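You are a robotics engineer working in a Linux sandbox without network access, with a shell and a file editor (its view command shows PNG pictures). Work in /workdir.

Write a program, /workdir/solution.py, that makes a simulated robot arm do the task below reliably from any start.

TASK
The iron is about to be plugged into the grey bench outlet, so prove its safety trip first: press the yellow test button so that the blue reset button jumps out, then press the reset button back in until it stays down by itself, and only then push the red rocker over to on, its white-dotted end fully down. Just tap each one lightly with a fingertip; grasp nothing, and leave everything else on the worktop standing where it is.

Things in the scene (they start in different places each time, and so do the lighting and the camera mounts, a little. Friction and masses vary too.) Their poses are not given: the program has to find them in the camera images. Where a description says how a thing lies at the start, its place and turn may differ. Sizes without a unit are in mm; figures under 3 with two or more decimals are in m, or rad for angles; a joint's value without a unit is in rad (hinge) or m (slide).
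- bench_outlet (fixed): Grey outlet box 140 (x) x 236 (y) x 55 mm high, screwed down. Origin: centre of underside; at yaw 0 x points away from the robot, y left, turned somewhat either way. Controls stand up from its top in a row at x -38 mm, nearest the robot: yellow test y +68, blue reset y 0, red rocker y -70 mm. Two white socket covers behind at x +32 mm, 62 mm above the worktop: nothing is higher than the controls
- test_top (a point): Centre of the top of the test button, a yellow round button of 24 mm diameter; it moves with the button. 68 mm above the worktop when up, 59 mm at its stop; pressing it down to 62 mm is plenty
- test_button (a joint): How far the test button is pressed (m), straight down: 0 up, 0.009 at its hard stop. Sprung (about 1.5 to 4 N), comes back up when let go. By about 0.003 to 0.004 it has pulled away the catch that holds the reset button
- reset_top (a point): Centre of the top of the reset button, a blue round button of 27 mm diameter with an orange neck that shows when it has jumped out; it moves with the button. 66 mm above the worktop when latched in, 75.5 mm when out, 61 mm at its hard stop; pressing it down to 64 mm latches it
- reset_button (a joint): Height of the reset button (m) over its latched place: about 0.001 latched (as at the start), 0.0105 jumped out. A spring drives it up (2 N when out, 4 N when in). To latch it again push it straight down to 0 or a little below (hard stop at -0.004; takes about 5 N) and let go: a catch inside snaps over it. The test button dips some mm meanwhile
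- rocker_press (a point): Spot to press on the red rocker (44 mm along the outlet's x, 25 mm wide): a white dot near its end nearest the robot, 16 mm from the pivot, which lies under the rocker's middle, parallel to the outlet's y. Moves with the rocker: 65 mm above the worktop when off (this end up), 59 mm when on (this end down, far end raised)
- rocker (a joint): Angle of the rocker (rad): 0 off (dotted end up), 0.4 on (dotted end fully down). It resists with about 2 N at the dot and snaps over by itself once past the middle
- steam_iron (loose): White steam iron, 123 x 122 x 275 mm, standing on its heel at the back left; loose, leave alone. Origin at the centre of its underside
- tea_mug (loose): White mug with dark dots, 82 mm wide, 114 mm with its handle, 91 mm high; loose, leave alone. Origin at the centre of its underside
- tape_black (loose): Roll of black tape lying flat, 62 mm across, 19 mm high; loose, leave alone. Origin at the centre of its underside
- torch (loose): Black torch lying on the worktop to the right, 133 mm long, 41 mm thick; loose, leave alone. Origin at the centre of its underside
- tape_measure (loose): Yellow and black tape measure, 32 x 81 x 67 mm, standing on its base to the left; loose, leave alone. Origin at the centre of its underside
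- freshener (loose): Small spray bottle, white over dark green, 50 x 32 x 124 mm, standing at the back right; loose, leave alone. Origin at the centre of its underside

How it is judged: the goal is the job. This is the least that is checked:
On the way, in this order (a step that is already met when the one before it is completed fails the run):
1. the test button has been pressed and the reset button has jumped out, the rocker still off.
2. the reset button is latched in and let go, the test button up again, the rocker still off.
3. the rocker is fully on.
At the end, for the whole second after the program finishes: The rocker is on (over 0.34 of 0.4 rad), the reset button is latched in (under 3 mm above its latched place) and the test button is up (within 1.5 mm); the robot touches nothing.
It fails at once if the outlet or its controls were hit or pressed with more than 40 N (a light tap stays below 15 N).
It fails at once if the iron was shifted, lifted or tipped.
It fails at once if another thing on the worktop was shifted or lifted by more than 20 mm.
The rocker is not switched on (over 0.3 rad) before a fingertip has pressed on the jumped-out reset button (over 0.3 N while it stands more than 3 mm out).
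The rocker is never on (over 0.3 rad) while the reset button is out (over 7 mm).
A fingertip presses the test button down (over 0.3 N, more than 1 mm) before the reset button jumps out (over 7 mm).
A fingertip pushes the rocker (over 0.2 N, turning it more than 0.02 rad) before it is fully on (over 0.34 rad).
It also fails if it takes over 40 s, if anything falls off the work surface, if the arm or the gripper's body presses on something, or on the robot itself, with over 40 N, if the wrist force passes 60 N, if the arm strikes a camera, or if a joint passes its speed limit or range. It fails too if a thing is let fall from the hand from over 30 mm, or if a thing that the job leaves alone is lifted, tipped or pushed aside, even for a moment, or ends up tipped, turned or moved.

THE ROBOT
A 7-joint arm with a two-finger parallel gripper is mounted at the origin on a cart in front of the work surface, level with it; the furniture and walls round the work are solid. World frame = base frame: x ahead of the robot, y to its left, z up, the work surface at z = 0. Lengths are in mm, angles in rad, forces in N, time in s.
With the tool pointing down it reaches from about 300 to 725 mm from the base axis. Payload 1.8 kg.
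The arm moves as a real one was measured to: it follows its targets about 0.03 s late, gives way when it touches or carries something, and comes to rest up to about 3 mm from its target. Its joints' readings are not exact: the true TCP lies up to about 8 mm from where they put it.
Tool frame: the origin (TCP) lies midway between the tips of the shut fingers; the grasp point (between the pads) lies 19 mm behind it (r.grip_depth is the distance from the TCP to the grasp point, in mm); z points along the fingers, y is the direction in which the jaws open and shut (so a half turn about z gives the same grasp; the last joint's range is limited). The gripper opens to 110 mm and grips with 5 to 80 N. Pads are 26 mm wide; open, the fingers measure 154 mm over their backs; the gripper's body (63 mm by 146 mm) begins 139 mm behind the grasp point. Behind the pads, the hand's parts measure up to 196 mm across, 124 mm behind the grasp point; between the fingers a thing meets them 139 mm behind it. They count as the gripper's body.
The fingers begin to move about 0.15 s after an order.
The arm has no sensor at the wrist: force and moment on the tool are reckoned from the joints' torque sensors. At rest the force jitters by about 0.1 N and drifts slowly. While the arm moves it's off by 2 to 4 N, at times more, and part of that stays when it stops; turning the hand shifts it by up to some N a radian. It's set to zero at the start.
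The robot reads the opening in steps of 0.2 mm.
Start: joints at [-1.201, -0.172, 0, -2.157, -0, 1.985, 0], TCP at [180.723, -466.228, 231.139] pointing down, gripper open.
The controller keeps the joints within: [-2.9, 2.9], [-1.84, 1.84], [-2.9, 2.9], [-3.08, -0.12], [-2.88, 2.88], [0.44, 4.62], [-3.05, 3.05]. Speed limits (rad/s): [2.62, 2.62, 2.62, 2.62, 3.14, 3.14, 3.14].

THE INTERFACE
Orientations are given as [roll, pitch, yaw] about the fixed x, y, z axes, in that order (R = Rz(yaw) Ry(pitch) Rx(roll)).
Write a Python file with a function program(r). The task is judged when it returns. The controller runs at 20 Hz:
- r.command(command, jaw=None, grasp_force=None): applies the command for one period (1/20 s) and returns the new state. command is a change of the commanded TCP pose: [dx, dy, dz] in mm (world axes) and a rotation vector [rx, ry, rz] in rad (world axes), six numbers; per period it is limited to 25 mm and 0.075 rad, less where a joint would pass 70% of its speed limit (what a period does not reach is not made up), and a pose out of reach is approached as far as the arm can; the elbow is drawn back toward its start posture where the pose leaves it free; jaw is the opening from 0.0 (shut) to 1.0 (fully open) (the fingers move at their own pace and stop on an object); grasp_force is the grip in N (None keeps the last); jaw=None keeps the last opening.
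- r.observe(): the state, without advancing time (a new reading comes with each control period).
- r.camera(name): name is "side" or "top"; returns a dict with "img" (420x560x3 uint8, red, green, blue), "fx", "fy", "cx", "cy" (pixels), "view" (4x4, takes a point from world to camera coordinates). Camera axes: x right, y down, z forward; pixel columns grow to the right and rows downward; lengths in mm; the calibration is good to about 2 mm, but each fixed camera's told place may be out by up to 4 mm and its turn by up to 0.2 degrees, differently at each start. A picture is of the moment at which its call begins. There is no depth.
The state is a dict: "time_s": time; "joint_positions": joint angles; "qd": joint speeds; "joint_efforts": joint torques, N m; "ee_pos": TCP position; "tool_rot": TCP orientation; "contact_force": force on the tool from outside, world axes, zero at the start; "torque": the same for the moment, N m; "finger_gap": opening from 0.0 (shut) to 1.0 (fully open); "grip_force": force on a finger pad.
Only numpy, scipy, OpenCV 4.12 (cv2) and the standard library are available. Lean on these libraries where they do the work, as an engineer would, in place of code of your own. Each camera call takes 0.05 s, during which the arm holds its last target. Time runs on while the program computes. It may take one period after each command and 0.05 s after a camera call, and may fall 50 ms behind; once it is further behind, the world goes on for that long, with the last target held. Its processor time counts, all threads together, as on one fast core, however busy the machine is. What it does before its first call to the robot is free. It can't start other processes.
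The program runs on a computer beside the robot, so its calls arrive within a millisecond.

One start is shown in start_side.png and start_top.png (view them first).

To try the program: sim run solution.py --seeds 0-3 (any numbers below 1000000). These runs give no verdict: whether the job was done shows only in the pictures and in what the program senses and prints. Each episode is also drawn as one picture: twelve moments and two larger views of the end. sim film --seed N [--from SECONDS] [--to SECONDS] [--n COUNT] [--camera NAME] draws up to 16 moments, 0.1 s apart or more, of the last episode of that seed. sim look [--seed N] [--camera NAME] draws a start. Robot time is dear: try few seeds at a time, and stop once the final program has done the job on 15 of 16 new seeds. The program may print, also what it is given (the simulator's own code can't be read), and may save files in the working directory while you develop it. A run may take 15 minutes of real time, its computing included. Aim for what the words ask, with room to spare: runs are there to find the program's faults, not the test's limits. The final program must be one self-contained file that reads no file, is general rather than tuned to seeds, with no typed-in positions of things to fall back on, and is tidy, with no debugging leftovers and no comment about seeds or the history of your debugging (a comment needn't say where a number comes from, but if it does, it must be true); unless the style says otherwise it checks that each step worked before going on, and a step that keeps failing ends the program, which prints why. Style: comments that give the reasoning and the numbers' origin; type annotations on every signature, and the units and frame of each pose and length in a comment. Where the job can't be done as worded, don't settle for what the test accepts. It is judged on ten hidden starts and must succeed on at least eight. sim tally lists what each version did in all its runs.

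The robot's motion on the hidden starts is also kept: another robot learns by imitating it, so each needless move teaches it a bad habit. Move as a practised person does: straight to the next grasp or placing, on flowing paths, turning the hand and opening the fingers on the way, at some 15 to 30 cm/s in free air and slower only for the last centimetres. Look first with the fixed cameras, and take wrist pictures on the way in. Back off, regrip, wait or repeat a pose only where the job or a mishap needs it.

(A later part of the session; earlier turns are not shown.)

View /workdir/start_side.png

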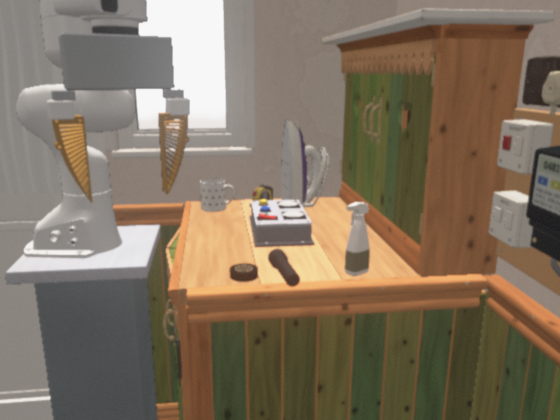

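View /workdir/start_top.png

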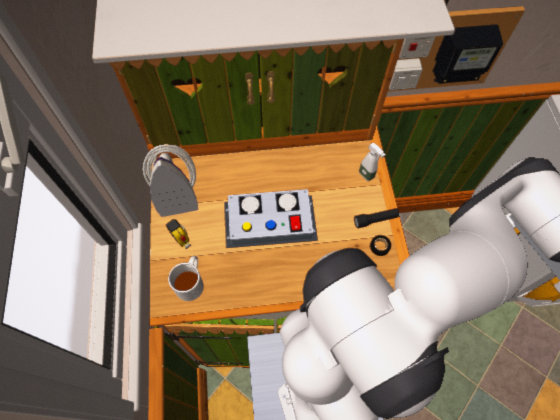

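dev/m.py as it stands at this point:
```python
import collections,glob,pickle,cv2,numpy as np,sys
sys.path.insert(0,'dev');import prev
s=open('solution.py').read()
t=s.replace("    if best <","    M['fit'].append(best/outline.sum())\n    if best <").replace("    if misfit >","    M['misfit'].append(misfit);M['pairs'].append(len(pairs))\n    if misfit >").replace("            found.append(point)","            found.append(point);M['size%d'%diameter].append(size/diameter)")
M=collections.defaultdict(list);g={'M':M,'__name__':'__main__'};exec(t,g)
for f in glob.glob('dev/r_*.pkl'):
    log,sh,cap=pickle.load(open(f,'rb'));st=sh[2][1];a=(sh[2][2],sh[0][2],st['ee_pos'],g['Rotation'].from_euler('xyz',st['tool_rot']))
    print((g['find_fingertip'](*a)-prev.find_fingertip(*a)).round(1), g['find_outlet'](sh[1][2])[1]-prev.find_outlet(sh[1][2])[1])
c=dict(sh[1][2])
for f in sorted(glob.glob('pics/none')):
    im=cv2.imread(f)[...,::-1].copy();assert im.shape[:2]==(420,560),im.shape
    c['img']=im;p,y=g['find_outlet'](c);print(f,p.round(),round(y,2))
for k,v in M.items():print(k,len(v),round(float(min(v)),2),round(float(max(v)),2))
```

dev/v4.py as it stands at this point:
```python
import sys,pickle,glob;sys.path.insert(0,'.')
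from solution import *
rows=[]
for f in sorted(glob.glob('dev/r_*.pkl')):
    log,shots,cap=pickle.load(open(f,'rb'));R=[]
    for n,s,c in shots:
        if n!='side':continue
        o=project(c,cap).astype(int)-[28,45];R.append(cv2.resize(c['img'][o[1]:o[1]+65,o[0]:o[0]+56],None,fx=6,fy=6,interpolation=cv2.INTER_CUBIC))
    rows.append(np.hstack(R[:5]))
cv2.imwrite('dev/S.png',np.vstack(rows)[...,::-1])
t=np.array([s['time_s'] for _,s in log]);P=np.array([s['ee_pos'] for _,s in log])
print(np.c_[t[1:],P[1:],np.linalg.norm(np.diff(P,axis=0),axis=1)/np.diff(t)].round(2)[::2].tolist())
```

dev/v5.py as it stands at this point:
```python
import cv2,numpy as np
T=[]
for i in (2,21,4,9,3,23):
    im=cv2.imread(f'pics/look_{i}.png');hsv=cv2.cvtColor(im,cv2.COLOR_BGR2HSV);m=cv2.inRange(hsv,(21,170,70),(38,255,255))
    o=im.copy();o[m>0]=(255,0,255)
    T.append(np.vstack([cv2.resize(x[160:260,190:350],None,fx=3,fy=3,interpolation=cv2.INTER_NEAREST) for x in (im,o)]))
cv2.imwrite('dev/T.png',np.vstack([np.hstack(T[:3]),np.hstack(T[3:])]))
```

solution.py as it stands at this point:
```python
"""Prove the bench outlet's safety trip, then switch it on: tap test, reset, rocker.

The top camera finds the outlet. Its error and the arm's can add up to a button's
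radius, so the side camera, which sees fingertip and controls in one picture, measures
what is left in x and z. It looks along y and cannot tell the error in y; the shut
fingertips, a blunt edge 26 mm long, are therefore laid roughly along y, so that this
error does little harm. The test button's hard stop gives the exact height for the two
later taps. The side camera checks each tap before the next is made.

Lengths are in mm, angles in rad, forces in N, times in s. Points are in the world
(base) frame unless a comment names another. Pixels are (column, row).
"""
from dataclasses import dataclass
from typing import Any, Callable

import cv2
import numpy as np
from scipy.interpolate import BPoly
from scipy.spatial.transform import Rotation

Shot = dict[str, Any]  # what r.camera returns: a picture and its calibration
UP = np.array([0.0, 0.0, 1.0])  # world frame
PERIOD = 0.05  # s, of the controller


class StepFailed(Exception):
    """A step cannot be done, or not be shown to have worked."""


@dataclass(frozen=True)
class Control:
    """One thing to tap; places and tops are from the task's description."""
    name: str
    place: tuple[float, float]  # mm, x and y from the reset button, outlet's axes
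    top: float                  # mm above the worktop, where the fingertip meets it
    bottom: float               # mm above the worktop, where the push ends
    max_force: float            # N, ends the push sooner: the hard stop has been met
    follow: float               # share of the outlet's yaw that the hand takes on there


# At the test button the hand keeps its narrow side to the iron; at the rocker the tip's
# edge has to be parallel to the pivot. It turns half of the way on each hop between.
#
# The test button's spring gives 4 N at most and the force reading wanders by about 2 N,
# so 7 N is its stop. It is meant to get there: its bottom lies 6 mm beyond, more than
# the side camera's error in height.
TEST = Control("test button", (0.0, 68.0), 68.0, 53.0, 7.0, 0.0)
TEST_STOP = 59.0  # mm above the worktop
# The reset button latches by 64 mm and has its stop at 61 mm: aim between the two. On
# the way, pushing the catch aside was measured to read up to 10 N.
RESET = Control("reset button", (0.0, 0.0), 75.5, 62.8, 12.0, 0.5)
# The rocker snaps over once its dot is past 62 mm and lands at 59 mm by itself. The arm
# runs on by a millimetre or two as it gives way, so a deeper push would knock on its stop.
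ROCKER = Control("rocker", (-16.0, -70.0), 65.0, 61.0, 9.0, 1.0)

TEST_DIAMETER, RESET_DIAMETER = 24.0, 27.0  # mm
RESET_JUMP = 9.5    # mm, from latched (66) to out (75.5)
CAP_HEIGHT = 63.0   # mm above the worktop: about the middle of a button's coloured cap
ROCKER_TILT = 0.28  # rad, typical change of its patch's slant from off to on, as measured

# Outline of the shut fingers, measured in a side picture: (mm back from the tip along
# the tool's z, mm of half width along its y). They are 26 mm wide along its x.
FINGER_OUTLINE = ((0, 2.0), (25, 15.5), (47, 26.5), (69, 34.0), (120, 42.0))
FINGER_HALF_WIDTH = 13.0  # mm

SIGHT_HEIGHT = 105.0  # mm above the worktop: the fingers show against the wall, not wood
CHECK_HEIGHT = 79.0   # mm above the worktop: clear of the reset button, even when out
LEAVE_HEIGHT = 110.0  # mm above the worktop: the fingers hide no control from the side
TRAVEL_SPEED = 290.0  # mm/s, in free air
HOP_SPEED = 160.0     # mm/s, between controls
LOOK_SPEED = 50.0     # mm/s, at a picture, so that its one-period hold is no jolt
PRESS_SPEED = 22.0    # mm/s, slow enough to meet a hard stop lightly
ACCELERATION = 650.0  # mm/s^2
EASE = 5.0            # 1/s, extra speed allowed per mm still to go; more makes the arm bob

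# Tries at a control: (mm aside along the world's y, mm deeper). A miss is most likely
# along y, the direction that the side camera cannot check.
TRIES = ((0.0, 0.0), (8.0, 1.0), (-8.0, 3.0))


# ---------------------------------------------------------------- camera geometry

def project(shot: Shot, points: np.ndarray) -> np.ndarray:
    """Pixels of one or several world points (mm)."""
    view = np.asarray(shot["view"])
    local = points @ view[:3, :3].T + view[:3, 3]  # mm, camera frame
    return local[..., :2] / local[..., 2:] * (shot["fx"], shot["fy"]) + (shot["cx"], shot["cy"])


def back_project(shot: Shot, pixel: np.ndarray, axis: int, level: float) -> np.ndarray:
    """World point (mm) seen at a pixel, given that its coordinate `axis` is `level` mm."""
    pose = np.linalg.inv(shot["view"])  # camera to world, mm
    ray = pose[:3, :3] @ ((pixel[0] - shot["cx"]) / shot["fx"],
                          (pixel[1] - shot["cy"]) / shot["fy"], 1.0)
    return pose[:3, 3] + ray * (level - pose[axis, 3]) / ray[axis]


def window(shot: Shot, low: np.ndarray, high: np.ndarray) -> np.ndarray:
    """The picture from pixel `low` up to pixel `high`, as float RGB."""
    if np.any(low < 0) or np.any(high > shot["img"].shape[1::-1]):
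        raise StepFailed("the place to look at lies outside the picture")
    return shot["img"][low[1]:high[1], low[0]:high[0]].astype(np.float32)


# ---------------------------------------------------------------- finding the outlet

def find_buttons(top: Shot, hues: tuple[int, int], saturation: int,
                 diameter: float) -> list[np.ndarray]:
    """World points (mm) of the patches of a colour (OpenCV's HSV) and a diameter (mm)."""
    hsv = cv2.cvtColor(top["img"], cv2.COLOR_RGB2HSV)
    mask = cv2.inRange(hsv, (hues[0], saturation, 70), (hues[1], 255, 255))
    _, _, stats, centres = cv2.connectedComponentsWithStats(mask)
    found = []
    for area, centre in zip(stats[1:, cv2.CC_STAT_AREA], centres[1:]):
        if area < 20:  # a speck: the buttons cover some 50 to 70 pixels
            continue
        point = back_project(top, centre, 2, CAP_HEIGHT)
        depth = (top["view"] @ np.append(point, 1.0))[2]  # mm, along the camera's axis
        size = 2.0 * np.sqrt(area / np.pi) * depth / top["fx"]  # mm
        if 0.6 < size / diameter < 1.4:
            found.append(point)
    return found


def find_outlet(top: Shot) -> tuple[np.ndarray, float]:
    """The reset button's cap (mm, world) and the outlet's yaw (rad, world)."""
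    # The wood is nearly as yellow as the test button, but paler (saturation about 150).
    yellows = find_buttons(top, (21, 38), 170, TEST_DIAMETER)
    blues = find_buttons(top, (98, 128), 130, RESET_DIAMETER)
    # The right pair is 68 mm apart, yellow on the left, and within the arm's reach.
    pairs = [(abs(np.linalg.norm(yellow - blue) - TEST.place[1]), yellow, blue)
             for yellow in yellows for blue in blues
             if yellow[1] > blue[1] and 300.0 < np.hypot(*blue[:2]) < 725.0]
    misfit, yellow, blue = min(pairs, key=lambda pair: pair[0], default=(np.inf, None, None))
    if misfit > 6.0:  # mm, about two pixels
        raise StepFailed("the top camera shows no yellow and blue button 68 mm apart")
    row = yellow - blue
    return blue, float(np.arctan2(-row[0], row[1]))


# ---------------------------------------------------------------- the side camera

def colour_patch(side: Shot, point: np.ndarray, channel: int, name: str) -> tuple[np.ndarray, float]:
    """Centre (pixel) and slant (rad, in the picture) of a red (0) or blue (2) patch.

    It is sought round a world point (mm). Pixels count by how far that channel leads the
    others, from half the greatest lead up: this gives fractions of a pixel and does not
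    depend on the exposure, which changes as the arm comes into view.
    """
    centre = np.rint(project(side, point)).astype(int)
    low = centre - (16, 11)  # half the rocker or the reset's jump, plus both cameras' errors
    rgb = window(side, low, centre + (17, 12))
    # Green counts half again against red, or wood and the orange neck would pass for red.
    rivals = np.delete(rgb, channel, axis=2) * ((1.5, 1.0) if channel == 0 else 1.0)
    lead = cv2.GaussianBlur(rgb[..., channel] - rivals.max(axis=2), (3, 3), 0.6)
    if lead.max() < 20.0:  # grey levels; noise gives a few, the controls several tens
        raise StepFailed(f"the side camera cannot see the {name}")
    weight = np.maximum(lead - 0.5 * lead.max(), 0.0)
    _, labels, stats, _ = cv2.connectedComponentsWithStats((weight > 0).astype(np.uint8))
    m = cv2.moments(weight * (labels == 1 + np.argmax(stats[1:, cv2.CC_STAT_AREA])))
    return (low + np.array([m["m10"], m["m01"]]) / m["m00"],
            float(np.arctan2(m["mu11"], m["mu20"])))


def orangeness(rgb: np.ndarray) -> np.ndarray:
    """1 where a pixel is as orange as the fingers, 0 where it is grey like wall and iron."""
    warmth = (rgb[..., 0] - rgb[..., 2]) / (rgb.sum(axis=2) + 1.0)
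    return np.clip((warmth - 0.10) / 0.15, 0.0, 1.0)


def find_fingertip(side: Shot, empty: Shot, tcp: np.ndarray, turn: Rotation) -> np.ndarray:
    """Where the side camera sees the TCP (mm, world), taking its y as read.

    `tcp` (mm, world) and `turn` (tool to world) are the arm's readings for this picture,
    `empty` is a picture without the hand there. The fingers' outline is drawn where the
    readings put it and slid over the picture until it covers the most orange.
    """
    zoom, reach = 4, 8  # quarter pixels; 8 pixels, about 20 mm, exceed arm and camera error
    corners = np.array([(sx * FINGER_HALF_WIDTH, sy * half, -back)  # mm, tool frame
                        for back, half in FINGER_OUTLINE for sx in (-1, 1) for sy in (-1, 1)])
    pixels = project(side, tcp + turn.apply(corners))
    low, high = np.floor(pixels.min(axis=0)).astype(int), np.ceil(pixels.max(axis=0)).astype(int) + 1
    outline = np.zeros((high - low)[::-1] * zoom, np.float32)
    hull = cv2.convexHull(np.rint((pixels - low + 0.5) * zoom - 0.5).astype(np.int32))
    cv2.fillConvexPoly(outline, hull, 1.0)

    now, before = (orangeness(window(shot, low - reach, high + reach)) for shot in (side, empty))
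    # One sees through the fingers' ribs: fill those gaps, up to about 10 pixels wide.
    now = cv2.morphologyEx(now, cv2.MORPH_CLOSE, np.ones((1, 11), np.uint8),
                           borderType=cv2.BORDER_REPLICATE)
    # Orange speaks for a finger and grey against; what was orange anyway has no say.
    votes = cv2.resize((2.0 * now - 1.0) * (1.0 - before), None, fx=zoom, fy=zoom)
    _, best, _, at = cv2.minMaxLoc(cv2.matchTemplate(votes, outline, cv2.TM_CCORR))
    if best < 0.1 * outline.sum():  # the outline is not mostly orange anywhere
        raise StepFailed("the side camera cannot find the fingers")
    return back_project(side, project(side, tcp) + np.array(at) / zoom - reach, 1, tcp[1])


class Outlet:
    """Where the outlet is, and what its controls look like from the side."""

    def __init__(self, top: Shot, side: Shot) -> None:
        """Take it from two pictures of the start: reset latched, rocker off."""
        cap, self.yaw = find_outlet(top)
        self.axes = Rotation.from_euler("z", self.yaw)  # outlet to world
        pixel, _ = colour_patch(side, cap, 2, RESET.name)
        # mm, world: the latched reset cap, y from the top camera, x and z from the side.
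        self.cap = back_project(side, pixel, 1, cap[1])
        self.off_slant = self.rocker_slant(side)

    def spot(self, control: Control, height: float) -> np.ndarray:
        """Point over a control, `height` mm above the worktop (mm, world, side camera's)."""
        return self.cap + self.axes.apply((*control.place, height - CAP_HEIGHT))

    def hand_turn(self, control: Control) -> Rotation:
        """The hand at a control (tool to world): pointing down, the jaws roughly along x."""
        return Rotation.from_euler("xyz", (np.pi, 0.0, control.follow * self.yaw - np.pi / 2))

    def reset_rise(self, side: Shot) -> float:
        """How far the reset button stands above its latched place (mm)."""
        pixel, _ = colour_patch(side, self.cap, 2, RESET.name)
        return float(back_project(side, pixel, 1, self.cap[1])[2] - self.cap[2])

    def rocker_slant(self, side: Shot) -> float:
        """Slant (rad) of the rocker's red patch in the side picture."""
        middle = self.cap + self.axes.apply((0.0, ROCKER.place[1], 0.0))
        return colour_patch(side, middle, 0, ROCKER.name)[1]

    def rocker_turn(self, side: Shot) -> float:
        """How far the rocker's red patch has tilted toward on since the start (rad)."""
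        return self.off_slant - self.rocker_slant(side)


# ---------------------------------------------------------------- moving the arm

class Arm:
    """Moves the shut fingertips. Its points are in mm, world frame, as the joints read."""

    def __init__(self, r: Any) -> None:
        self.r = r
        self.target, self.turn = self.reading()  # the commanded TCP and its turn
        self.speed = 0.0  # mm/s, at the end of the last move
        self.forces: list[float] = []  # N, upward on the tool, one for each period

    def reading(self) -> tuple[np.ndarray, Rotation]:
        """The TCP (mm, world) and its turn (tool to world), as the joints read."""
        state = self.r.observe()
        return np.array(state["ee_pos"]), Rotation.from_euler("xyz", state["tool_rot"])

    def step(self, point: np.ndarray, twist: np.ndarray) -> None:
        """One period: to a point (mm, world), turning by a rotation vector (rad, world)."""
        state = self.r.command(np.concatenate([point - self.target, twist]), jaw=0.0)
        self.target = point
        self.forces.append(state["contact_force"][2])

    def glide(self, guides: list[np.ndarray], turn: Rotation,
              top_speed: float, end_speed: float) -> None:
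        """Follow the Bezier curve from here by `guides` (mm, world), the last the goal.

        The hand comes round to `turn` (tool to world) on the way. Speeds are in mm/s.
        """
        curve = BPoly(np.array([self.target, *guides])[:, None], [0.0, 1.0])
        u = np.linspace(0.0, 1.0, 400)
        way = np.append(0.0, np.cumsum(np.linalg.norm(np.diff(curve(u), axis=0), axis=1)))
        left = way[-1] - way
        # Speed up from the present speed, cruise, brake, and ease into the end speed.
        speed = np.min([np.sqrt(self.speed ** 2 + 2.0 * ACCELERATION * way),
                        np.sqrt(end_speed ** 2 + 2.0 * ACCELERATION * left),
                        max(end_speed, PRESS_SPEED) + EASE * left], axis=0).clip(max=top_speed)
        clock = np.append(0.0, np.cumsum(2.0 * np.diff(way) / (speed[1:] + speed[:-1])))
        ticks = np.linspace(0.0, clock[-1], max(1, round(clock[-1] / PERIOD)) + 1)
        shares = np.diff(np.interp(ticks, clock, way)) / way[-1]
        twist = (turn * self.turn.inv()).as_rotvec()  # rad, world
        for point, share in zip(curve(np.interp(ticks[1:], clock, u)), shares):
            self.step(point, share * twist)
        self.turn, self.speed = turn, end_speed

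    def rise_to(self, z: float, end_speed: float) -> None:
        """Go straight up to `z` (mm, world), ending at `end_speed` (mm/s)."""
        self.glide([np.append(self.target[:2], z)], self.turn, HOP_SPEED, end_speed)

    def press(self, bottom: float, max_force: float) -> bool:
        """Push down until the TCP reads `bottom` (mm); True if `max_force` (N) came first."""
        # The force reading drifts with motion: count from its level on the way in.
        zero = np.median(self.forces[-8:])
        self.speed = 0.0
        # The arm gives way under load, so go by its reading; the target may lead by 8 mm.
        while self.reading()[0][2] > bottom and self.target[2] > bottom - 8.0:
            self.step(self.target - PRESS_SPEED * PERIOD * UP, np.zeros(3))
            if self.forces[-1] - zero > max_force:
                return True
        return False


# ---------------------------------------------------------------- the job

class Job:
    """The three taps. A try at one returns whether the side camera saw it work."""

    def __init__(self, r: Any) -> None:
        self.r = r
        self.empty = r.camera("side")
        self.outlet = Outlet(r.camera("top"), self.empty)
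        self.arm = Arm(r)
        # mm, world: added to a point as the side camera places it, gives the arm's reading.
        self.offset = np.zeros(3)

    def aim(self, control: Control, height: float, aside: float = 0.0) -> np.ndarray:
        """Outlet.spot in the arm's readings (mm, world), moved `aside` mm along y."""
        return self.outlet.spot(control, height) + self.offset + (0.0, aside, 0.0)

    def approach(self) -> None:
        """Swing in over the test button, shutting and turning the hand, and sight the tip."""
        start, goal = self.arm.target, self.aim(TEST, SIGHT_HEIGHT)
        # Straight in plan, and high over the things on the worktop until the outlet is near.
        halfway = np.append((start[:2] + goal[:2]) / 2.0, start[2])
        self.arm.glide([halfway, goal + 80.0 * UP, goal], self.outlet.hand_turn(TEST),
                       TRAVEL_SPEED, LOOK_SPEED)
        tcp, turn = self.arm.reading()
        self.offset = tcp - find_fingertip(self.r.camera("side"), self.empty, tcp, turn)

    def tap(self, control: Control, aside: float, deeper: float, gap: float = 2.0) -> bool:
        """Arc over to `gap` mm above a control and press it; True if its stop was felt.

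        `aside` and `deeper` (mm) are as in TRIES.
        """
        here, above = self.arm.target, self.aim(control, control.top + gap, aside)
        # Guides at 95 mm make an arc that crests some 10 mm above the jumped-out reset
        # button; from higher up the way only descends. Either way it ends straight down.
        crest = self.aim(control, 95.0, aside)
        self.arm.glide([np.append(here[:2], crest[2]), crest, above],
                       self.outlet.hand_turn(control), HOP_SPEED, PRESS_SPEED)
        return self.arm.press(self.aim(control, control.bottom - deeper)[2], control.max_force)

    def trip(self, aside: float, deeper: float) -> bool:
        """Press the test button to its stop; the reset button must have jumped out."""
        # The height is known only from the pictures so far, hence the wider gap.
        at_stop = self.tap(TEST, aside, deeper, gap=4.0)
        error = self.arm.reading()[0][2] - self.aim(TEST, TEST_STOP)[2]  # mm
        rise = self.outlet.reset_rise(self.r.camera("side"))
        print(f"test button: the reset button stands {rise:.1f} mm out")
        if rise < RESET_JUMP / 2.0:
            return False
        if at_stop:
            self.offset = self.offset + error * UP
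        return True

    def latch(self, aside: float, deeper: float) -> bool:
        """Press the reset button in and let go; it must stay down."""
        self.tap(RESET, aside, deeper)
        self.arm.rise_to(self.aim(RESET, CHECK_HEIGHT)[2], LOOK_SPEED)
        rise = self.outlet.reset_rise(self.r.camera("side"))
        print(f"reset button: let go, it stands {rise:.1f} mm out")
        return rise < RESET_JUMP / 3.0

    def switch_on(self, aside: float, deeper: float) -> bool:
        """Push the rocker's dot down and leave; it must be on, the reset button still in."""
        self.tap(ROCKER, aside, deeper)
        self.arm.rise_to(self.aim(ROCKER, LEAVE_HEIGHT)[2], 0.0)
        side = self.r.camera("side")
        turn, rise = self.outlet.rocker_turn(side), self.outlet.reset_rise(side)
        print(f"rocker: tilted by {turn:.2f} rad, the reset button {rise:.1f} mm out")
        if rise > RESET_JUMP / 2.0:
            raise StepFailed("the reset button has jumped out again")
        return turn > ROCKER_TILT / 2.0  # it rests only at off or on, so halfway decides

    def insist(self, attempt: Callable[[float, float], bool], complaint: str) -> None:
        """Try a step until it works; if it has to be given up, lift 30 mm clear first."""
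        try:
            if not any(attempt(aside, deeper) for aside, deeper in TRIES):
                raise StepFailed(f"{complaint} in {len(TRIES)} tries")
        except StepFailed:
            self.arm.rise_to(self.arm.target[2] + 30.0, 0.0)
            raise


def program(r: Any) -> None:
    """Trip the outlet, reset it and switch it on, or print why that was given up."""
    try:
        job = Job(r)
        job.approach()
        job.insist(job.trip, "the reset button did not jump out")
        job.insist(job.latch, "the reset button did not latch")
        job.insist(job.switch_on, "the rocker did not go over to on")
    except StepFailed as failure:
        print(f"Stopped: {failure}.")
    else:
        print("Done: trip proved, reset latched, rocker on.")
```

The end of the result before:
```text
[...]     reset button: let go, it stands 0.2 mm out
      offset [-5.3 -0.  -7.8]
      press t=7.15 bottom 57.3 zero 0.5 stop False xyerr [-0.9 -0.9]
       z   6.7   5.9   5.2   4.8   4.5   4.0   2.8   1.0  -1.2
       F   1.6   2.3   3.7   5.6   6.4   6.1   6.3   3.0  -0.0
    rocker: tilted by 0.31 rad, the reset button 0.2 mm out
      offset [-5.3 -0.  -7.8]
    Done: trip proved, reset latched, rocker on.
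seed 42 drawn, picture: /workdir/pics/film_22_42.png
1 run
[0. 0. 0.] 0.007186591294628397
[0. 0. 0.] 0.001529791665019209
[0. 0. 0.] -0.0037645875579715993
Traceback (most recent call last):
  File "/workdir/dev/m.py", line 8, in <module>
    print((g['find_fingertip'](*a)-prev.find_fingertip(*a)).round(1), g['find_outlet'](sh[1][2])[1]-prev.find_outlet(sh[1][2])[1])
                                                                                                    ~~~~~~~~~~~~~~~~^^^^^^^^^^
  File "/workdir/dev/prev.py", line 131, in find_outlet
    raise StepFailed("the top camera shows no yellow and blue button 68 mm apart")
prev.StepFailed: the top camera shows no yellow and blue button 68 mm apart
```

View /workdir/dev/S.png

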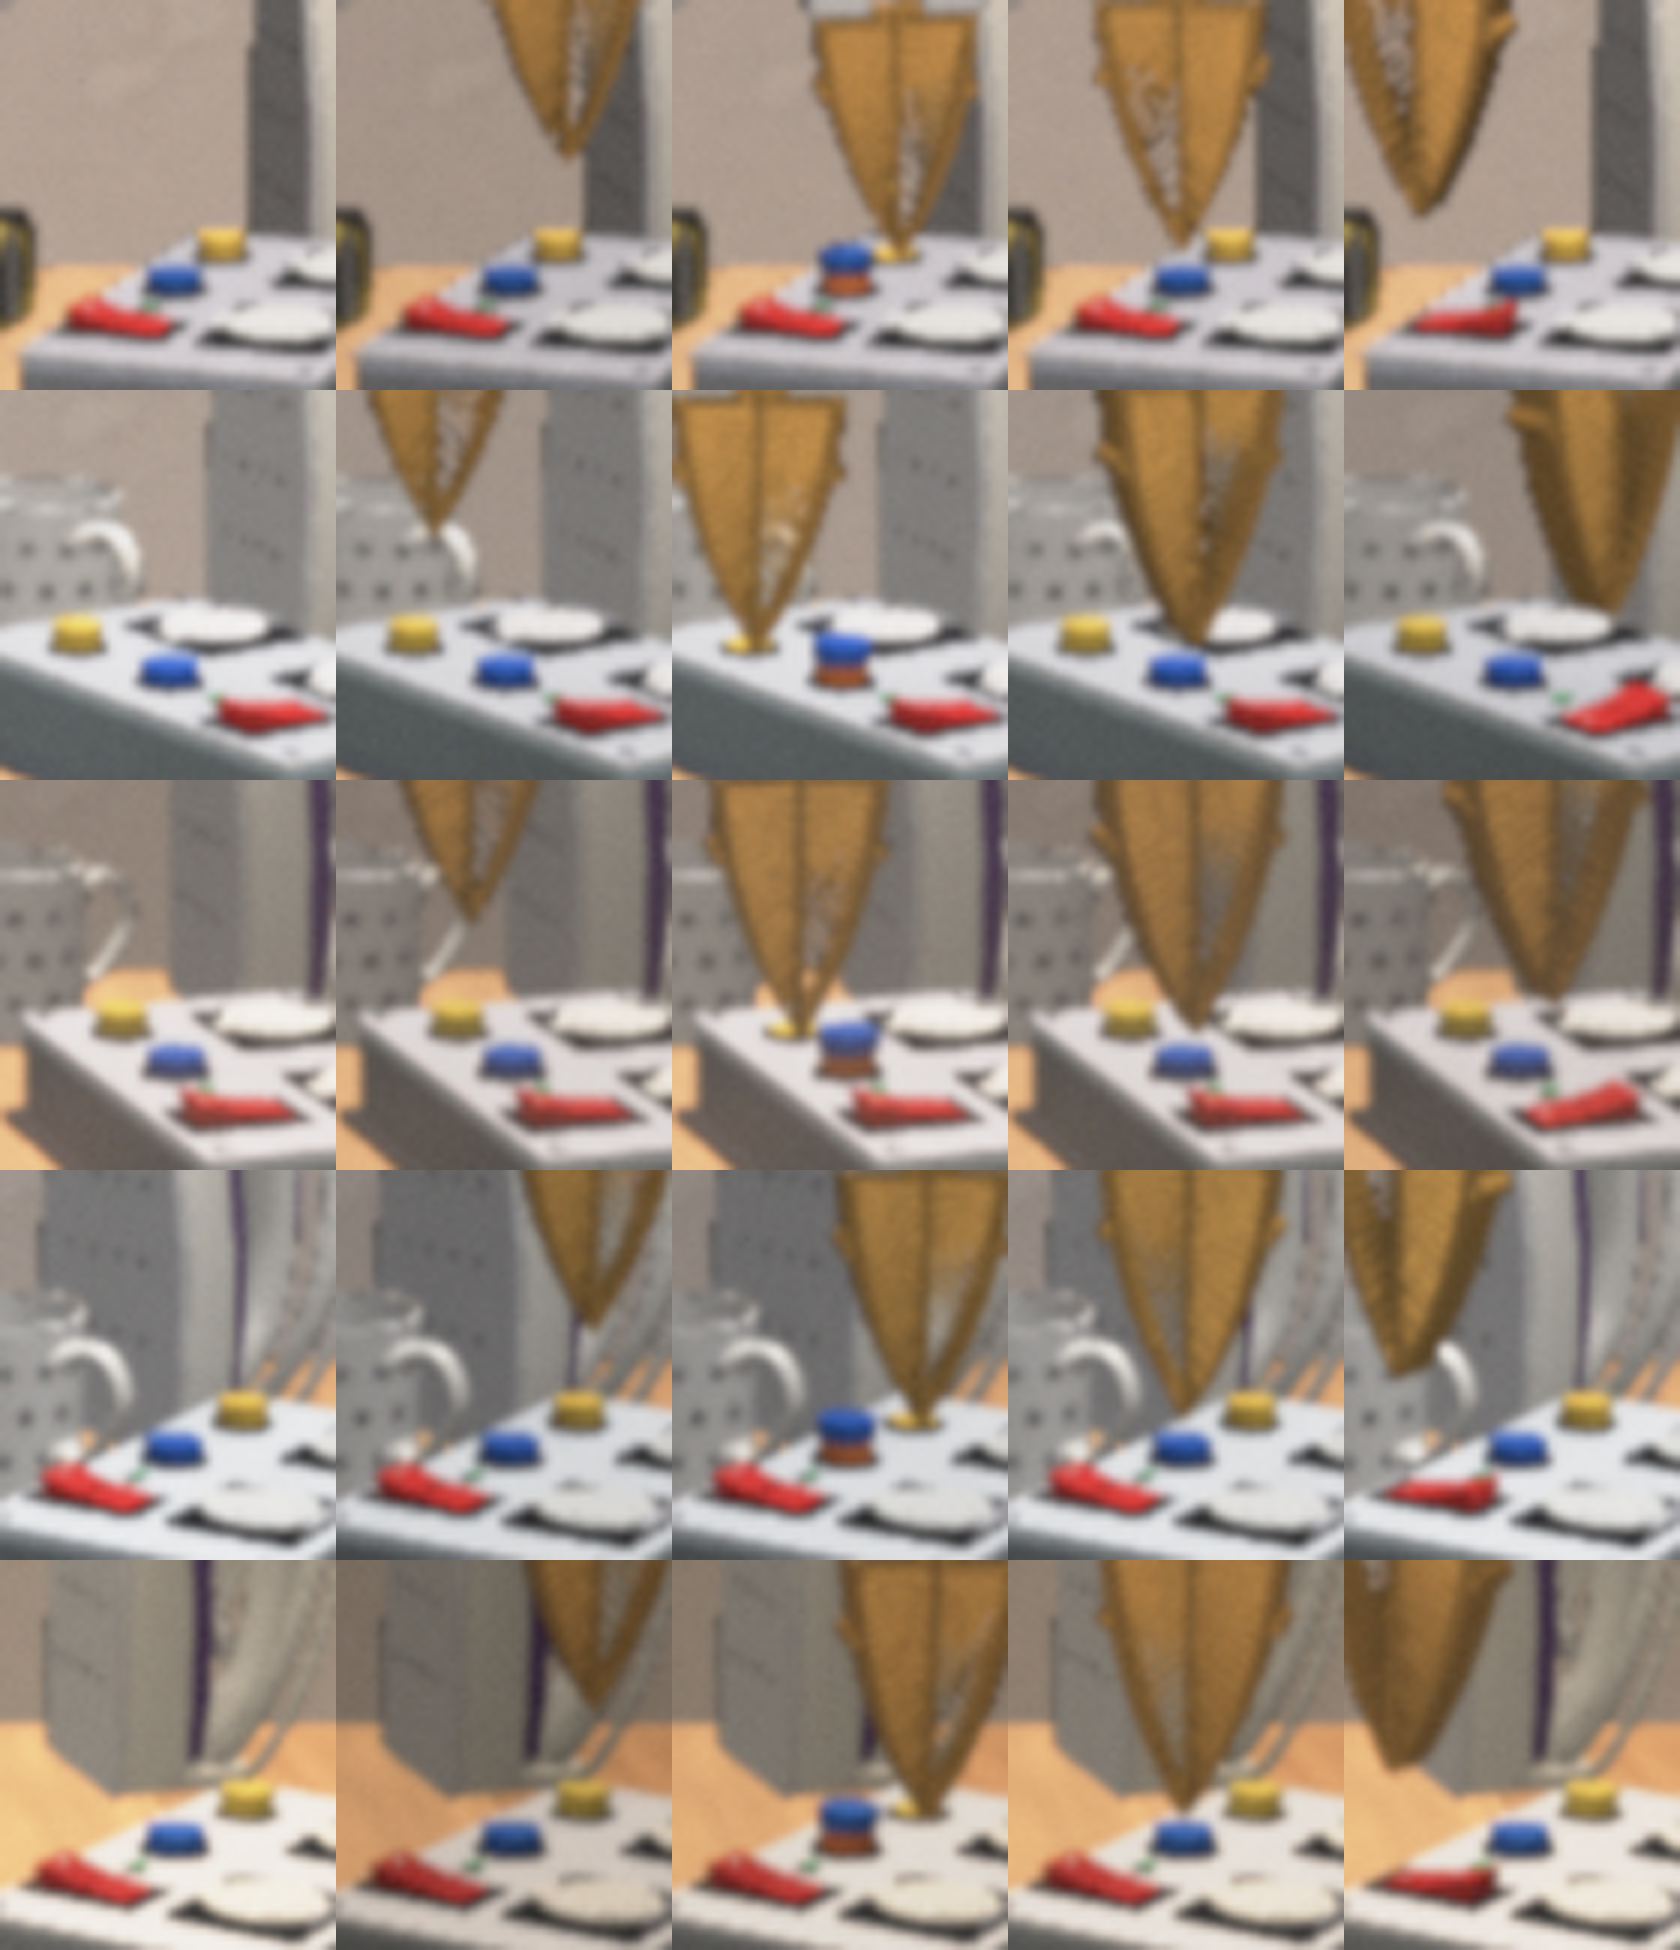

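```bash
cd /workdir; cat > dev/m2.py <<'E'
import collections,glob,pickle,cv2,numpy as np,sys
s=open('solution.py').read()
t=s.replace("    if best <","    M['fit'].append(best/outline.sum())\n    if best <").replace("    if lead.max() < 20.0","    M['lead%d'%channel].append(lead.max())\n    if lead.max() < 20.0")
M=collections.defaultdict(list);g={'M':M,'__name__':'__main__'};exec(t,g)
tops=[]
for f in glob.glob('dev/r_*.pkl'):
    log,sh,cap=pickle.load(open(f,'rb'));st=sh[2][1];g['find_fingertip'](sh[2][2],sh[0][2],st['ee_pos'],g['Rotation'].from_euler('xyz',st['tool_rot']))
    o=g['Outlet'](sh[1][2],sh[0][2]);[(o.reset_rise(c),o.rocker_turn(c)) for _,_,c in sh[3:]]
for i in range(1,25):
    c=dict(sh[1][2]);c['img']=cv2.imread(f'pics/look_{i}.png')[...,::-1].copy();p,y=g['find_outlet'](c)
    hsv=cv2.cvtColor(cv2.blur(c['img'],(3,3)),cv2.COLOR_RGB2HSV);out=[]
    for q,a in ((p,((98,128),130,27)),(p+68*np.array([-np.sin(y),np.cos(y),0]),((21,38),170,24))):
        u=g['project'](c,q).round().astype(int);m=cv2.inRange(cv2.cvtColor(c['img'],cv2.COLOR_RGB2HSV),(a[0][0],a[1],70),(a[0][1],255,255))
        out+= [hsv[u[1],u[0]].tolist(),int((m[u[1]-7:u[1]+8,u[0]-7:u[0]+8]>0).sum())]
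    print(i+19,out)
for k,v in M.items():print(k,len(v),round(float(min(v)),2),round(float(max(v)),2))
E
python3 dev/m2.py
```

```text
20 [[109, 231, 182], 66, [24, 255, 231], 60]
21 [[111, 183, 219], 58, [28, 255, 243], 48]
22 [[108, 226, 236], 70, [29, 255, 243], 52]
23 [[109, 235, 188], 59, [24, 255, 237], 46]
24 [[107, 202, 245], 68, [30, 255, 244], 55]
25 [[111, 178, 212], 53, [27, 255, 243], 42]
26 [[111, 203, 225], 59, [30, 255, 245], 50]
27 [[110, 232, 214], 65, [28, 255, 247], 49]
28 [[109, 227, 215], 64, [26, 255, 244], 49]
29 [[109, 232, 191], 62, [27, 255, 247], 55]
30 [[111, 206, 205], 61, [27, 255, 247], 53]
31 [[108, 208, 239], 63, [30, 255, 244], 50]
32 [[108, 235, 242], 68, [30, 255, 246], 53]
33 [[109, 234, 218], 66, [28, 255, 246], 53]
34 [[111, 179, 232], 60, [29, 252, 240], 48]
35 [[112, 178, 212], 60, [28, 255, 241], 50]
36 [[110, 199, 233], 62, [30, 255, 242], 51]
37 [[108, 234, 233], 67, [30, 255, 245], 54]
38 [[109, 201, 232], 64, [30, 255, 242], 53]
39 [[108, 234, 235], 68, [30, 255, 242], 51]
40 [[111, 197, 217], 62, [30, 255, 243], 53]
41 [[113, 164, 213], 46, [26, 224, 245], 43]
42 [[108, 170, 246], 60, [30, 218, 243], 52]
43 [[109, 225, 212], 70, [29, 255, 244], 54]
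fit 5 0.54 0.72
lead2 20 61.9 91.9
lead0 20 72.76 124.25
```

```bash
cd /workdir; python3 - <<'E'
s=open('solution.py').read()
s=s.replace("(98, 128), 130, RESET_DIAMETER)","(98, 128), 110, RESET_DIAMETER)  # haze pales it to about 160").replace("some 50 to 70 pixels","some 40 to 70 pixels")
open('solution.py','w').write(s)
E
python3 dev/m2.py | tail -3; cat solution.py
```

```text
fit 5 0.54 0.72
lead2 20 61.9 91.9
lead0 20 72.76 124.25
"""Prove the bench outlet's safety trip, then switch it on: tap test, reset, rocker.

The top camera finds the outlet. Its error and the arm's can add up to a button's
radius, so the side camera, which sees fingertip and controls in one picture, measures
what is left in x and z. It looks along y and cannot tell the error in y; the shut
fingertips, a blunt edge 26 mm long, are therefore laid roughly along y, so that this
error does little harm. The test button's hard stop gives the exact height for the two
later taps. The side camera checks each tap before the next is made.

Lengths are in mm, angles in rad, forces in N, times in s. Points are in the world
(base) frame unless a comment names another. Pixels are (column, row).
"""
from dataclasses import dataclass
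from typing import Any, Callable

import cv2
import numpy as np
from scipy.interpolate import BPoly
from scipy.spatial.transform import Rotation

Shot = dict[str, Any]  # what r.camera returns: a picture and its calibration
UP = np.array([0.0, 0.0, 1.0])  # world frame
PERIOD = 0.05  # s, of the controller


class StepFailed(Exception):
    """A step cannot be done, or not be shown to have worked."""


@dataclass(frozen=True)
class Control:
    """One thing to tap; places and tops are from the task's description."""
    name: str
    place: tuple[float, float]  # mm, x and y from the reset button, outlet's axes
    top: float                  # mm above the worktop, where the fingertip meets it
    bottom: float               # mm above the worktop, where the push ends
    max_force: float            # N, ends the push sooner: the hard stop has been met
    follow: float               # share of the outlet's yaw that the hand takes on there


# At the test button the hand keeps its narrow side to the iron; at the rocker the tip's
# edge has to be parallel to the pivot. It turns half of the way on each hop between.
#
# The test button's spring gives 4 N at most and the force reading wanders by about 2 N,
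# so 7 N is its stop. It is meant to get there: its bottom lies 6 mm beyond, more than
# the side camera's error in height.
TEST = Control("test button", (0.0, 68.0), 68.0, 53.0, 7.0, 0.0)
TEST_STOP = 59.0  # mm above the worktop
# The reset button latches by 64 mm and has its stop at 61 mm: aim between the two. On
# the way, pushing the catch aside was measured to read up to 10 N.
RESET = Control("reset button", (0.0, 0.0), 75.5, 62.8, 12.0, 0.5)
# The rocker snaps over once its dot is past 62 mm and lands at 59 mm by itself. The arm
# runs on by a millimetre or two as it gives way, so a deeper push would knock on its stop.
ROCKER = Control("rocker", (-16.0, -70.0), 65.0, 61.0, 9.0, 1.0)

TEST_DIAMETER, RESET_DIAMETER = 24.0, 27.0  # mm
RESET_JUMP = 9.5    # mm, from latched (66) to out (75.5)
CAP_HEIGHT = 63.0   # mm above the worktop: about the middle of a button's coloured cap
ROCKER_TILT = 0.28  # rad, typical change of its patch's slant from off to on, as measured

# Outline of the shut fingers, measured in a side picture: (mm back from the tip along
# the tool's z, mm of half width along its y). They are 26 mm wide along its x.
FINGER_OUTLINE = ((0, 2.0), (25, 15.5), (47, 26.5), (69, 34.0), (120, 42.0))
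FINGER_HALF_WIDTH = 13.0  # mm

SIGHT_HEIGHT = 105.0  # mm above the worktop: the fingers show against the wall, not wood
CHECK_HEIGHT = 79.0   # mm above the worktop: clear of the reset button, even when out
LEAVE_HEIGHT = 110.0  # mm above the worktop: the fingers hide no control from the side
TRAVEL_SPEED = 290.0  # mm/s, in free air
HOP_SPEED = 160.0     # mm/s, between controls
LOOK_SPEED = 50.0     # mm/s, at a picture, so that its one-period hold is no jolt
PRESS_SPEED = 22.0    # mm/s, slow enough to meet a hard stop lightly
ACCELERATION = 650.0  # mm/s^2
EASE = 5.0            # 1/s, extra speed allowed per mm still to go; more makes the arm bob

# Tries at a control: (mm aside along the world's y, mm deeper). A miss is most likely
# along y, the direction that the side camera cannot check.
TRIES = ((0.0, 0.0), (8.0, 1.0), (-8.0, 3.0))


# ---------------------------------------------------------------- camera geometry

def project(shot: Shot, points: np.ndarray) -> np.ndarray:
    """Pixels of one or several world points (mm)."""
    view = np.asarray(shot["view"])
    local = points @ view[:3, :3].T + view[:3, 3]  # mm, camera frame
    return local[..., :2] / local[..., 2:] * (shot["fx"], shot["fy"]) + (shot["cx"], shot["cy"])


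def back_project(shot: Shot, pixel: np.ndarray, axis: int, level: float) -> np.ndarray:
    """World point (mm) seen at a pixel, given that its coordinate `axis` is `level` mm."""
    pose = np.linalg.inv(shot["view"])  # camera to world, mm
    ray = pose[:3, :3] @ ((pixel[0] - shot["cx"]) / shot["fx"],
                          (pixel[1] - shot["cy"]) / shot["fy"], 1.0)
    return pose[:3, 3] + ray * (level - pose[axis, 3]) / ray[axis]


def window(shot: Shot, low: np.ndarray, high: np.ndarray) -> np.ndarray:
    """The picture from pixel `low` up to pixel `high`, as float RGB."""
    if np.any(low < 0) or np.any(high > shot["img"].shape[1::-1]):
        raise StepFailed("the place to look at lies outside the picture")
    return shot["img"][low[1]:high[1], low[0]:high[0]].astype(np.float32)


# ---------------------------------------------------------------- finding the outlet

def find_buttons(top: Shot, hues: tuple[int, int], saturation: int,
                 diameter: float) -> list[np.ndarray]:
    """World points (mm) of the patches of a colour (OpenCV's HSV) and a diameter (mm)."""
    hsv = cv2.cvtColor(top["img"], cv2.COLOR_RGB2HSV)
    mask = cv2.inRange(hsv, (hues[0], saturation, 70), (hues[1], 255, 255))
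    _, _, stats, centres = cv2.connectedComponentsWithStats(mask)
    found = []
    for area, centre in zip(stats[1:, cv2.CC_STAT_AREA], centres[1:]):
        if area < 20:  # a speck: the buttons cover some 40 to 70 pixels
            continue
        point = back_project(top, centre, 2, CAP_HEIGHT)
        depth = (top["view"] @ np.append(point, 1.0))[2]  # mm, along the camera's axis
        size = 2.0 * np.sqrt(area / np.pi) * depth / top["fx"]  # mm
        if 0.6 < size / diameter < 1.4:
            found.append(point)
    return found


def find_outlet(top: Shot) -> tuple[np.ndarray, float]:
    """The reset button's cap (mm, world) and the outlet's yaw (rad, world)."""
    # The wood is nearly as yellow as the test button, but paler (saturation about 150).
    yellows = find_buttons(top, (21, 38), 170, TEST_DIAMETER)
    blues = find_buttons(top, (98, 128), 110, RESET_DIAMETER)  # haze pales it to about 160
    # The right pair is 68 mm apart, yellow on the left, and within the arm's reach.
    pairs = [(abs(np.linalg.norm(yellow - blue) - TEST.place[1]), yellow, blue)
             for yellow in yellows for blue in blues
             if yellow[1] > blue[1] and 300.0 < np.hypot(*blue[:2]) < 725.0]
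    misfit, yellow, blue = min(pairs, key=lambda pair: pair[0], default=(np.inf, None, None))
    if misfit > 6.0:  # mm, about two pixels
        raise StepFailed("the top camera shows no yellow and blue button 68 mm apart")
    row = yellow - blue
    return blue, float(np.arctan2(-row[0], row[1]))


# ---------------------------------------------------------------- the side camera

def colour_patch(side: Shot, point: np.ndarray, channel: int, name: str) -> tuple[np.ndarray, float]:
    """Centre (pixel) and slant (rad, in the picture) of a red (0) or blue (2) patch.

    It is sought round a world point (mm). Pixels count by how far that channel leads the
    others, from half the greatest lead up: this gives fractions of a pixel and does not
    depend on the exposure, which changes as the arm comes into view.
    """
    centre = np.rint(project(side, point)).astype(int)
    low = centre - (16, 11)  # half the rocker or the reset's jump, plus both cameras' errors
    rgb = window(side, low, centre + (17, 12))
    # Green counts half again against red, or wood and the orange neck would pass for red.
    rivals = np.delete(rgb, channel, axis=2) * ((1.5, 1.0) if channel == 0 else 1.0)
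    lead = cv2.GaussianBlur(rgb[..., channel] - rivals.max(axis=2), (3, 3), 0.6)
    if lead.max() < 20.0:  # grey levels; noise gives a few, the controls several tens
        raise StepFailed(f"the side camera cannot see the {name}")
    weight = np.maximum(lead - 0.5 * lead.max(), 0.0)
    _, labels, stats, _ = cv2.connectedComponentsWithStats((weight > 0).astype(np.uint8))
    m = cv2.moments(weight * (labels == 1 + np.argmax(stats[1:, cv2.CC_STAT_AREA])))
    return (low + np.array([m["m10"], m["m01"]]) / m["m00"],
            float(np.arctan2(m["mu11"], m["mu20"])))


def orangeness(rgb: np.ndarray) -> np.ndarray:
    """1 where a pixel is as orange as the fingers, 0 where it is grey like wall and iron."""
    warmth = (rgb[..., 0] - rgb[..., 2]) / (rgb.sum(axis=2) + 1.0)
    return np.clip((warmth - 0.10) / 0.15, 0.0, 1.0)


def find_fingertip(side: Shot, empty: Shot, tcp: np.ndarray, turn: Rotation) -> np.ndarray:
    """Where the side camera sees the TCP (mm, world), taking its y as read.

    `tcp` (mm, world) and `turn` (tool to world) are the arm's readings for this picture,
    `empty` is a picture without the hand there. The fingers' outline is drawn where the
    readings put it and slid over the picture until it covers the most orange.
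    """
    zoom, reach = 4, 8  # quarter pixels; 8 pixels, about 20 mm, exceed arm and camera error
    corners = np.array([(sx * FINGER_HALF_WIDTH, sy * half, -back)  # mm, tool frame
                        for back, half in FINGER_OUTLINE for sx in (-1, 1) for sy in (-1, 1)])
    pixels = project(side, tcp + turn.apply(corners))
    low, high = np.floor(pixels.min(axis=0)).astype(int), np.ceil(pixels.max(axis=0)).astype(int) + 1
    outline = np.zeros((high - low)[::-1] * zoom, np.float32)
    hull = cv2.convexHull(np.rint((pixels - low + 0.5) * zoom - 0.5).astype(np.int32))
    cv2.fillConvexPoly(outline, hull, 1.0)

    now, before = (orangeness(window(shot, low - reach, high + reach)) for shot in (side, empty))
    # One sees through the fingers' ribs: fill those gaps, up to about 10 pixels wide.
    now = cv2.morphologyEx(now, cv2.MORPH_CLOSE, np.ones((1, 11), np.uint8),
                           borderType=cv2.BORDER_REPLICATE)
    # Orange speaks for a finger and grey against; what was orange anyway has no say.
    votes = cv2.resize((2.0 * now - 1.0) * (1.0 - before), None, fx=zoom, fy=zoom)
    _, best, _, at = cv2.minMaxLoc(cv2.matchTemplate(votes, outline, cv2.TM_CCORR))
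    if best < 0.1 * outline.sum():  # the outline is not mostly orange anywhere
        raise StepFailed("the side camera cannot find the fingers")
    return back_project(side, project(side, tcp) + np.array(at) / zoom - reach, 1, tcp[1])


class Outlet:
    """Where the outlet is, and what its controls look like from the side."""

    def __init__(self, top: Shot, side: Shot) -> None:
        """Take it from two pictures of the start: reset latched, rocker off."""
        cap, self.yaw = find_outlet(top)
        self.axes = Rotation.from_euler("z", self.yaw)  # outlet to world
        pixel, _ = colour_patch(side, cap, 2, RESET.name)
        # mm, world: the latched reset cap, y from the top camera, x and z from the side.
        self.cap = back_project(side, pixel, 1, cap[1])
        self.off_slant = self.rocker_slant(side)

    def spot(self, control: Control, height: float) -> np.ndarray:
        """Point over a control, `height` mm above the worktop (mm, world, side camera's)."""
        return self.cap + self.axes.apply((*control.place, height - CAP_HEIGHT))

    def hand_turn(self, control: Control) -> Rotation:
        """The hand at a control (tool to world): pointing down, the jaws roughly along x."""
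        return Rotation.from_euler("xyz", (np.pi, 0.0, control.follow * self.yaw - np.pi / 2))

    def reset_rise(self, side: Shot) -> float:
        """How far the reset button stands above its latched place (mm)."""
        pixel, _ = colour_patch(side, self.cap, 2, RESET.name)
        return float(back_project(side, pixel, 1, self.cap[1])[2] - self.cap[2])

    def rocker_slant(self, side: Shot) -> float:
        """Slant (rad) of the rocker's red patch in the side picture."""
        middle = self.cap + self.axes.apply((0.0, ROCKER.place[1], 0.0))
        return colour_patch(side, middle, 0, ROCKER.name)[1]

    def rocker_turn(self, side: Shot) -> float:
        """How far the rocker's red patch has tilted toward on since the start (rad)."""
        return self.off_slant - self.rocker_slant(side)


# ---------------------------------------------------------------- moving the arm

class Arm:
    """Moves the shut fingertips. Its points are in mm, world frame, as the joints read."""

    def __init__(self, r: Any) -> None:
        self.r = r
        self.target, self.turn = self.reading()  # the commanded TCP and its turn
        self.speed = 0.0  # mm/s, at the end of the last move
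        self.forces: list[float] = []  # N, upward on the tool, one for each period

    def reading(self) -> tuple[np.ndarray, Rotation]:
        """The TCP (mm, world) and its turn (tool to world), as the joints read."""
        state = self.r.observe()
        return np.array(state["ee_pos"]), Rotation.from_euler("xyz", state["tool_rot"])

    def step(self, point: np.ndarray, twist: np.ndarray) -> None:
        """One period: to a point (mm, world), turning by a rotation vector (rad, world)."""
        state = self.r.command(np.concatenate([point - self.target, twist]), jaw=0.0)
        self.target = point
        self.forces.append(state["contact_force"][2])

    def glide(self, guides: list[np.ndarray], turn: Rotation,
              top_speed: float, end_speed: float) -> None:
        """Follow the Bezier curve from here by `guides` (mm, world), the last the goal.

        The hand comes round to `turn` (tool to world) on the way. Speeds are in mm/s.
        """
        curve = BPoly(np.array([self.target, *guides])[:, None], [0.0, 1.0])
        u = np.linspace(0.0, 1.0, 400)
        way = np.append(0.0, np.cumsum(np.linalg.norm(np.diff(curve(u), axis=0), axis=1)))
        left = way[-1] - way
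        # Speed up from the present speed, cruise, brake, and ease into the end speed.
        speed = np.min([np.sqrt(self.speed ** 2 + 2.0 * ACCELERATION * way),
                        np.sqrt(end_speed ** 2 + 2.0 * ACCELERATION * left),
                        max(end_speed, PRESS_SPEED) + EASE * left], axis=0).clip(max=top_speed)
        clock = np.append(0.0, np.cumsum(2.0 * np.diff(way) / (speed[1:] + speed[:-1])))
        ticks = np.linspace(0.0, clock[-1], max(1, round(clock[-1] / PERIOD)) + 1)
        shares = np.diff(np.interp(ticks, clock, way)) / way[-1]
        twist = (turn * self.turn.inv()).as_rotvec()  # rad, world
        for point, share in zip(curve(np.interp(ticks[1:], clock, u)), shares):
            self.step(point, share * twist)
        self.turn, self.speed = turn, end_speed

    def rise_to(self, z: float, end_speed: float) -> None:
        """Go straight up to `z` (mm, world), ending at `end_speed` (mm/s)."""
        self.glide([np.append(self.target[:2], z)], self.turn, HOP_SPEED, end_speed)

    def press(self, bottom: float, max_force: float) -> bool:
        """Push down until the TCP reads `bottom` (mm); True if `max_force` (N) came first."""
        # The force reading drifts with motion: count from its level on the way in.
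        zero = np.median(self.forces[-8:])
        self.speed = 0.0
        # The arm gives way under load, so go by its reading; the target may lead by 8 mm.
        while self.reading()[0][2] > bottom and self.target[2] > bottom - 8.0:
            self.step(self.target - PRESS_SPEED * PERIOD * UP, np.zeros(3))
            if self.forces[-1] - zero > max_force:
                return True
        return False


# ---------------------------------------------------------------- the job

class Job:
    """The three taps. A try at one returns whether the side camera saw it work."""

    def __init__(self, r: Any) -> None:
        self.r = r
        self.empty = r.camera("side")
        self.outlet = Outlet(r.camera("top"), self.empty)
        self.arm = Arm(r)
        # mm, world: added to a point as the side camera places it, gives the arm's reading.
        self.offset = np.zeros(3)

    def aim(self, control: Control, height: float, aside: float = 0.0) -> np.ndarray:
        """Outlet.spot in the arm's readings (mm, world), moved `aside` mm along y."""
        return self.outlet.spot(control, height) + self.offset + (0.0, aside, 0.0)

    def approach(self) -> None:
        """Swing in over the test button, shutting and turning the hand, and sight the tip."""
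        start, goal = self.arm.target, self.aim(TEST, SIGHT_HEIGHT)
        # Straight in plan, and high over the things on the worktop until the outlet is near.
        halfway = np.append((start[:2] + goal[:2]) / 2.0, start[2])
        self.arm.glide([halfway, goal + 80.0 * UP, goal], self.outlet.hand_turn(TEST),
                       TRAVEL_SPEED, LOOK_SPEED)
        tcp, turn = self.arm.reading()
        self.offset = tcp - find_fingertip(self.r.camera("side"), self.empty, tcp, turn)

    def tap(self, control: Control, aside: float, deeper: float, gap: float = 2.0) -> bool:
        """Arc over to `gap` mm above a control and press it; True if its stop was felt.

        `aside` and `deeper` (mm) are as in TRIES.
        """
        here, above = self.arm.target, self.aim(control, control.top + gap, aside)
        # Guides at 95 mm make an arc that crests some 10 mm above the jumped-out reset
        # button; from higher up the way only descends. Either way it ends straight down.
        crest = self.aim(control, 95.0, aside)
        self.arm.glide([np.append(here[:2], crest[2]), crest, above],
                       self.outlet.hand_turn(control), HOP_SPEED, PRESS_SPEED)
        return self.arm.press(self.aim(control, control.bottom - deeper)[2], control.max_force)

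    def trip(self, aside: float, deeper: float) -> bool:
        """Press the test button to its stop; the reset button must have jumped out."""
        # The height is known only from the pictures so far, hence the wider gap.
        at_stop = self.tap(TEST, aside, deeper, gap=4.0)
        error = self.arm.reading()[0][2] - self.aim(TEST, TEST_STOP)[2]  # mm
        rise = self.outlet.reset_rise(self.r.camera("side"))
        print(f"test button: the reset button stands {rise:.1f} mm out")
        if rise < RESET_JUMP / 2.0:
            return False
        if at_stop:
            self.offset = self.offset + error * UP
        return True

    def latch(self, aside: float, deeper: float) -> bool:
        """Press the reset button in and let go; it must stay down."""
        self.tap(RESET, aside, deeper)
        self.arm.rise_to(self.aim(RESET, CHECK_HEIGHT)[2], LOOK_SPEED)
        rise = self.outlet.reset_rise(self.r.camera("side"))
        print(f"reset button: let go, it stands {rise:.1f} mm out")
        return rise < RESET_JUMP / 3.0

    def switch_on(self, aside: float, deeper: float) -> bool:
        """Push the rocker's dot down and leave; it must be on, the reset button still in."""
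        self.tap(ROCKER, aside, deeper)
        self.arm.rise_to(self.aim(ROCKER, LEAVE_HEIGHT)[2], 0.0)
        side = self.r.camera("side")
        turn, rise = self.outlet.rocker_turn(side), self.outlet.reset_rise(side)
        print(f"rocker: tilted by {turn:.2f} rad, the reset button {rise:.1f} mm out")
        if rise > RESET_JUMP / 2.0:
            raise StepFailed("the reset button has jumped out again")
        return turn > ROCKER_TILT / 2.0  # it rests only at off or on, so halfway decides

    def insist(self, attempt: Callable[[float, float], bool], complaint: str) -> None:
        """Try a step until it works; if it has to be given up, lift 30 mm clear first."""
        try:
            if not any(attempt(aside, deeper) for aside, deeper in TRIES):
                raise StepFailed(f"{complaint} in {len(TRIES)} tries")
        except StepFailed:
            self.arm.rise_to(self.arm.target[2] + 30.0, 0.0)
            raise


def program(r: Any) -> None:
    """Trip the outlet, reset it and switch it on, or print why that was given up."""
    try:
        job = Job(r)
        job.approach()
        job.insist(job.trip, "the reset button did not jump out")
        job.insist(job.latch, "the reset button did not latch")
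        job.insist(job.switch_on, "the rocker did not go over to on")
    except StepFailed as failure:
        print(f"Stopped: {failure}.")
    else:
        print("Done: trip proved, reset latched, rocker on.")
```

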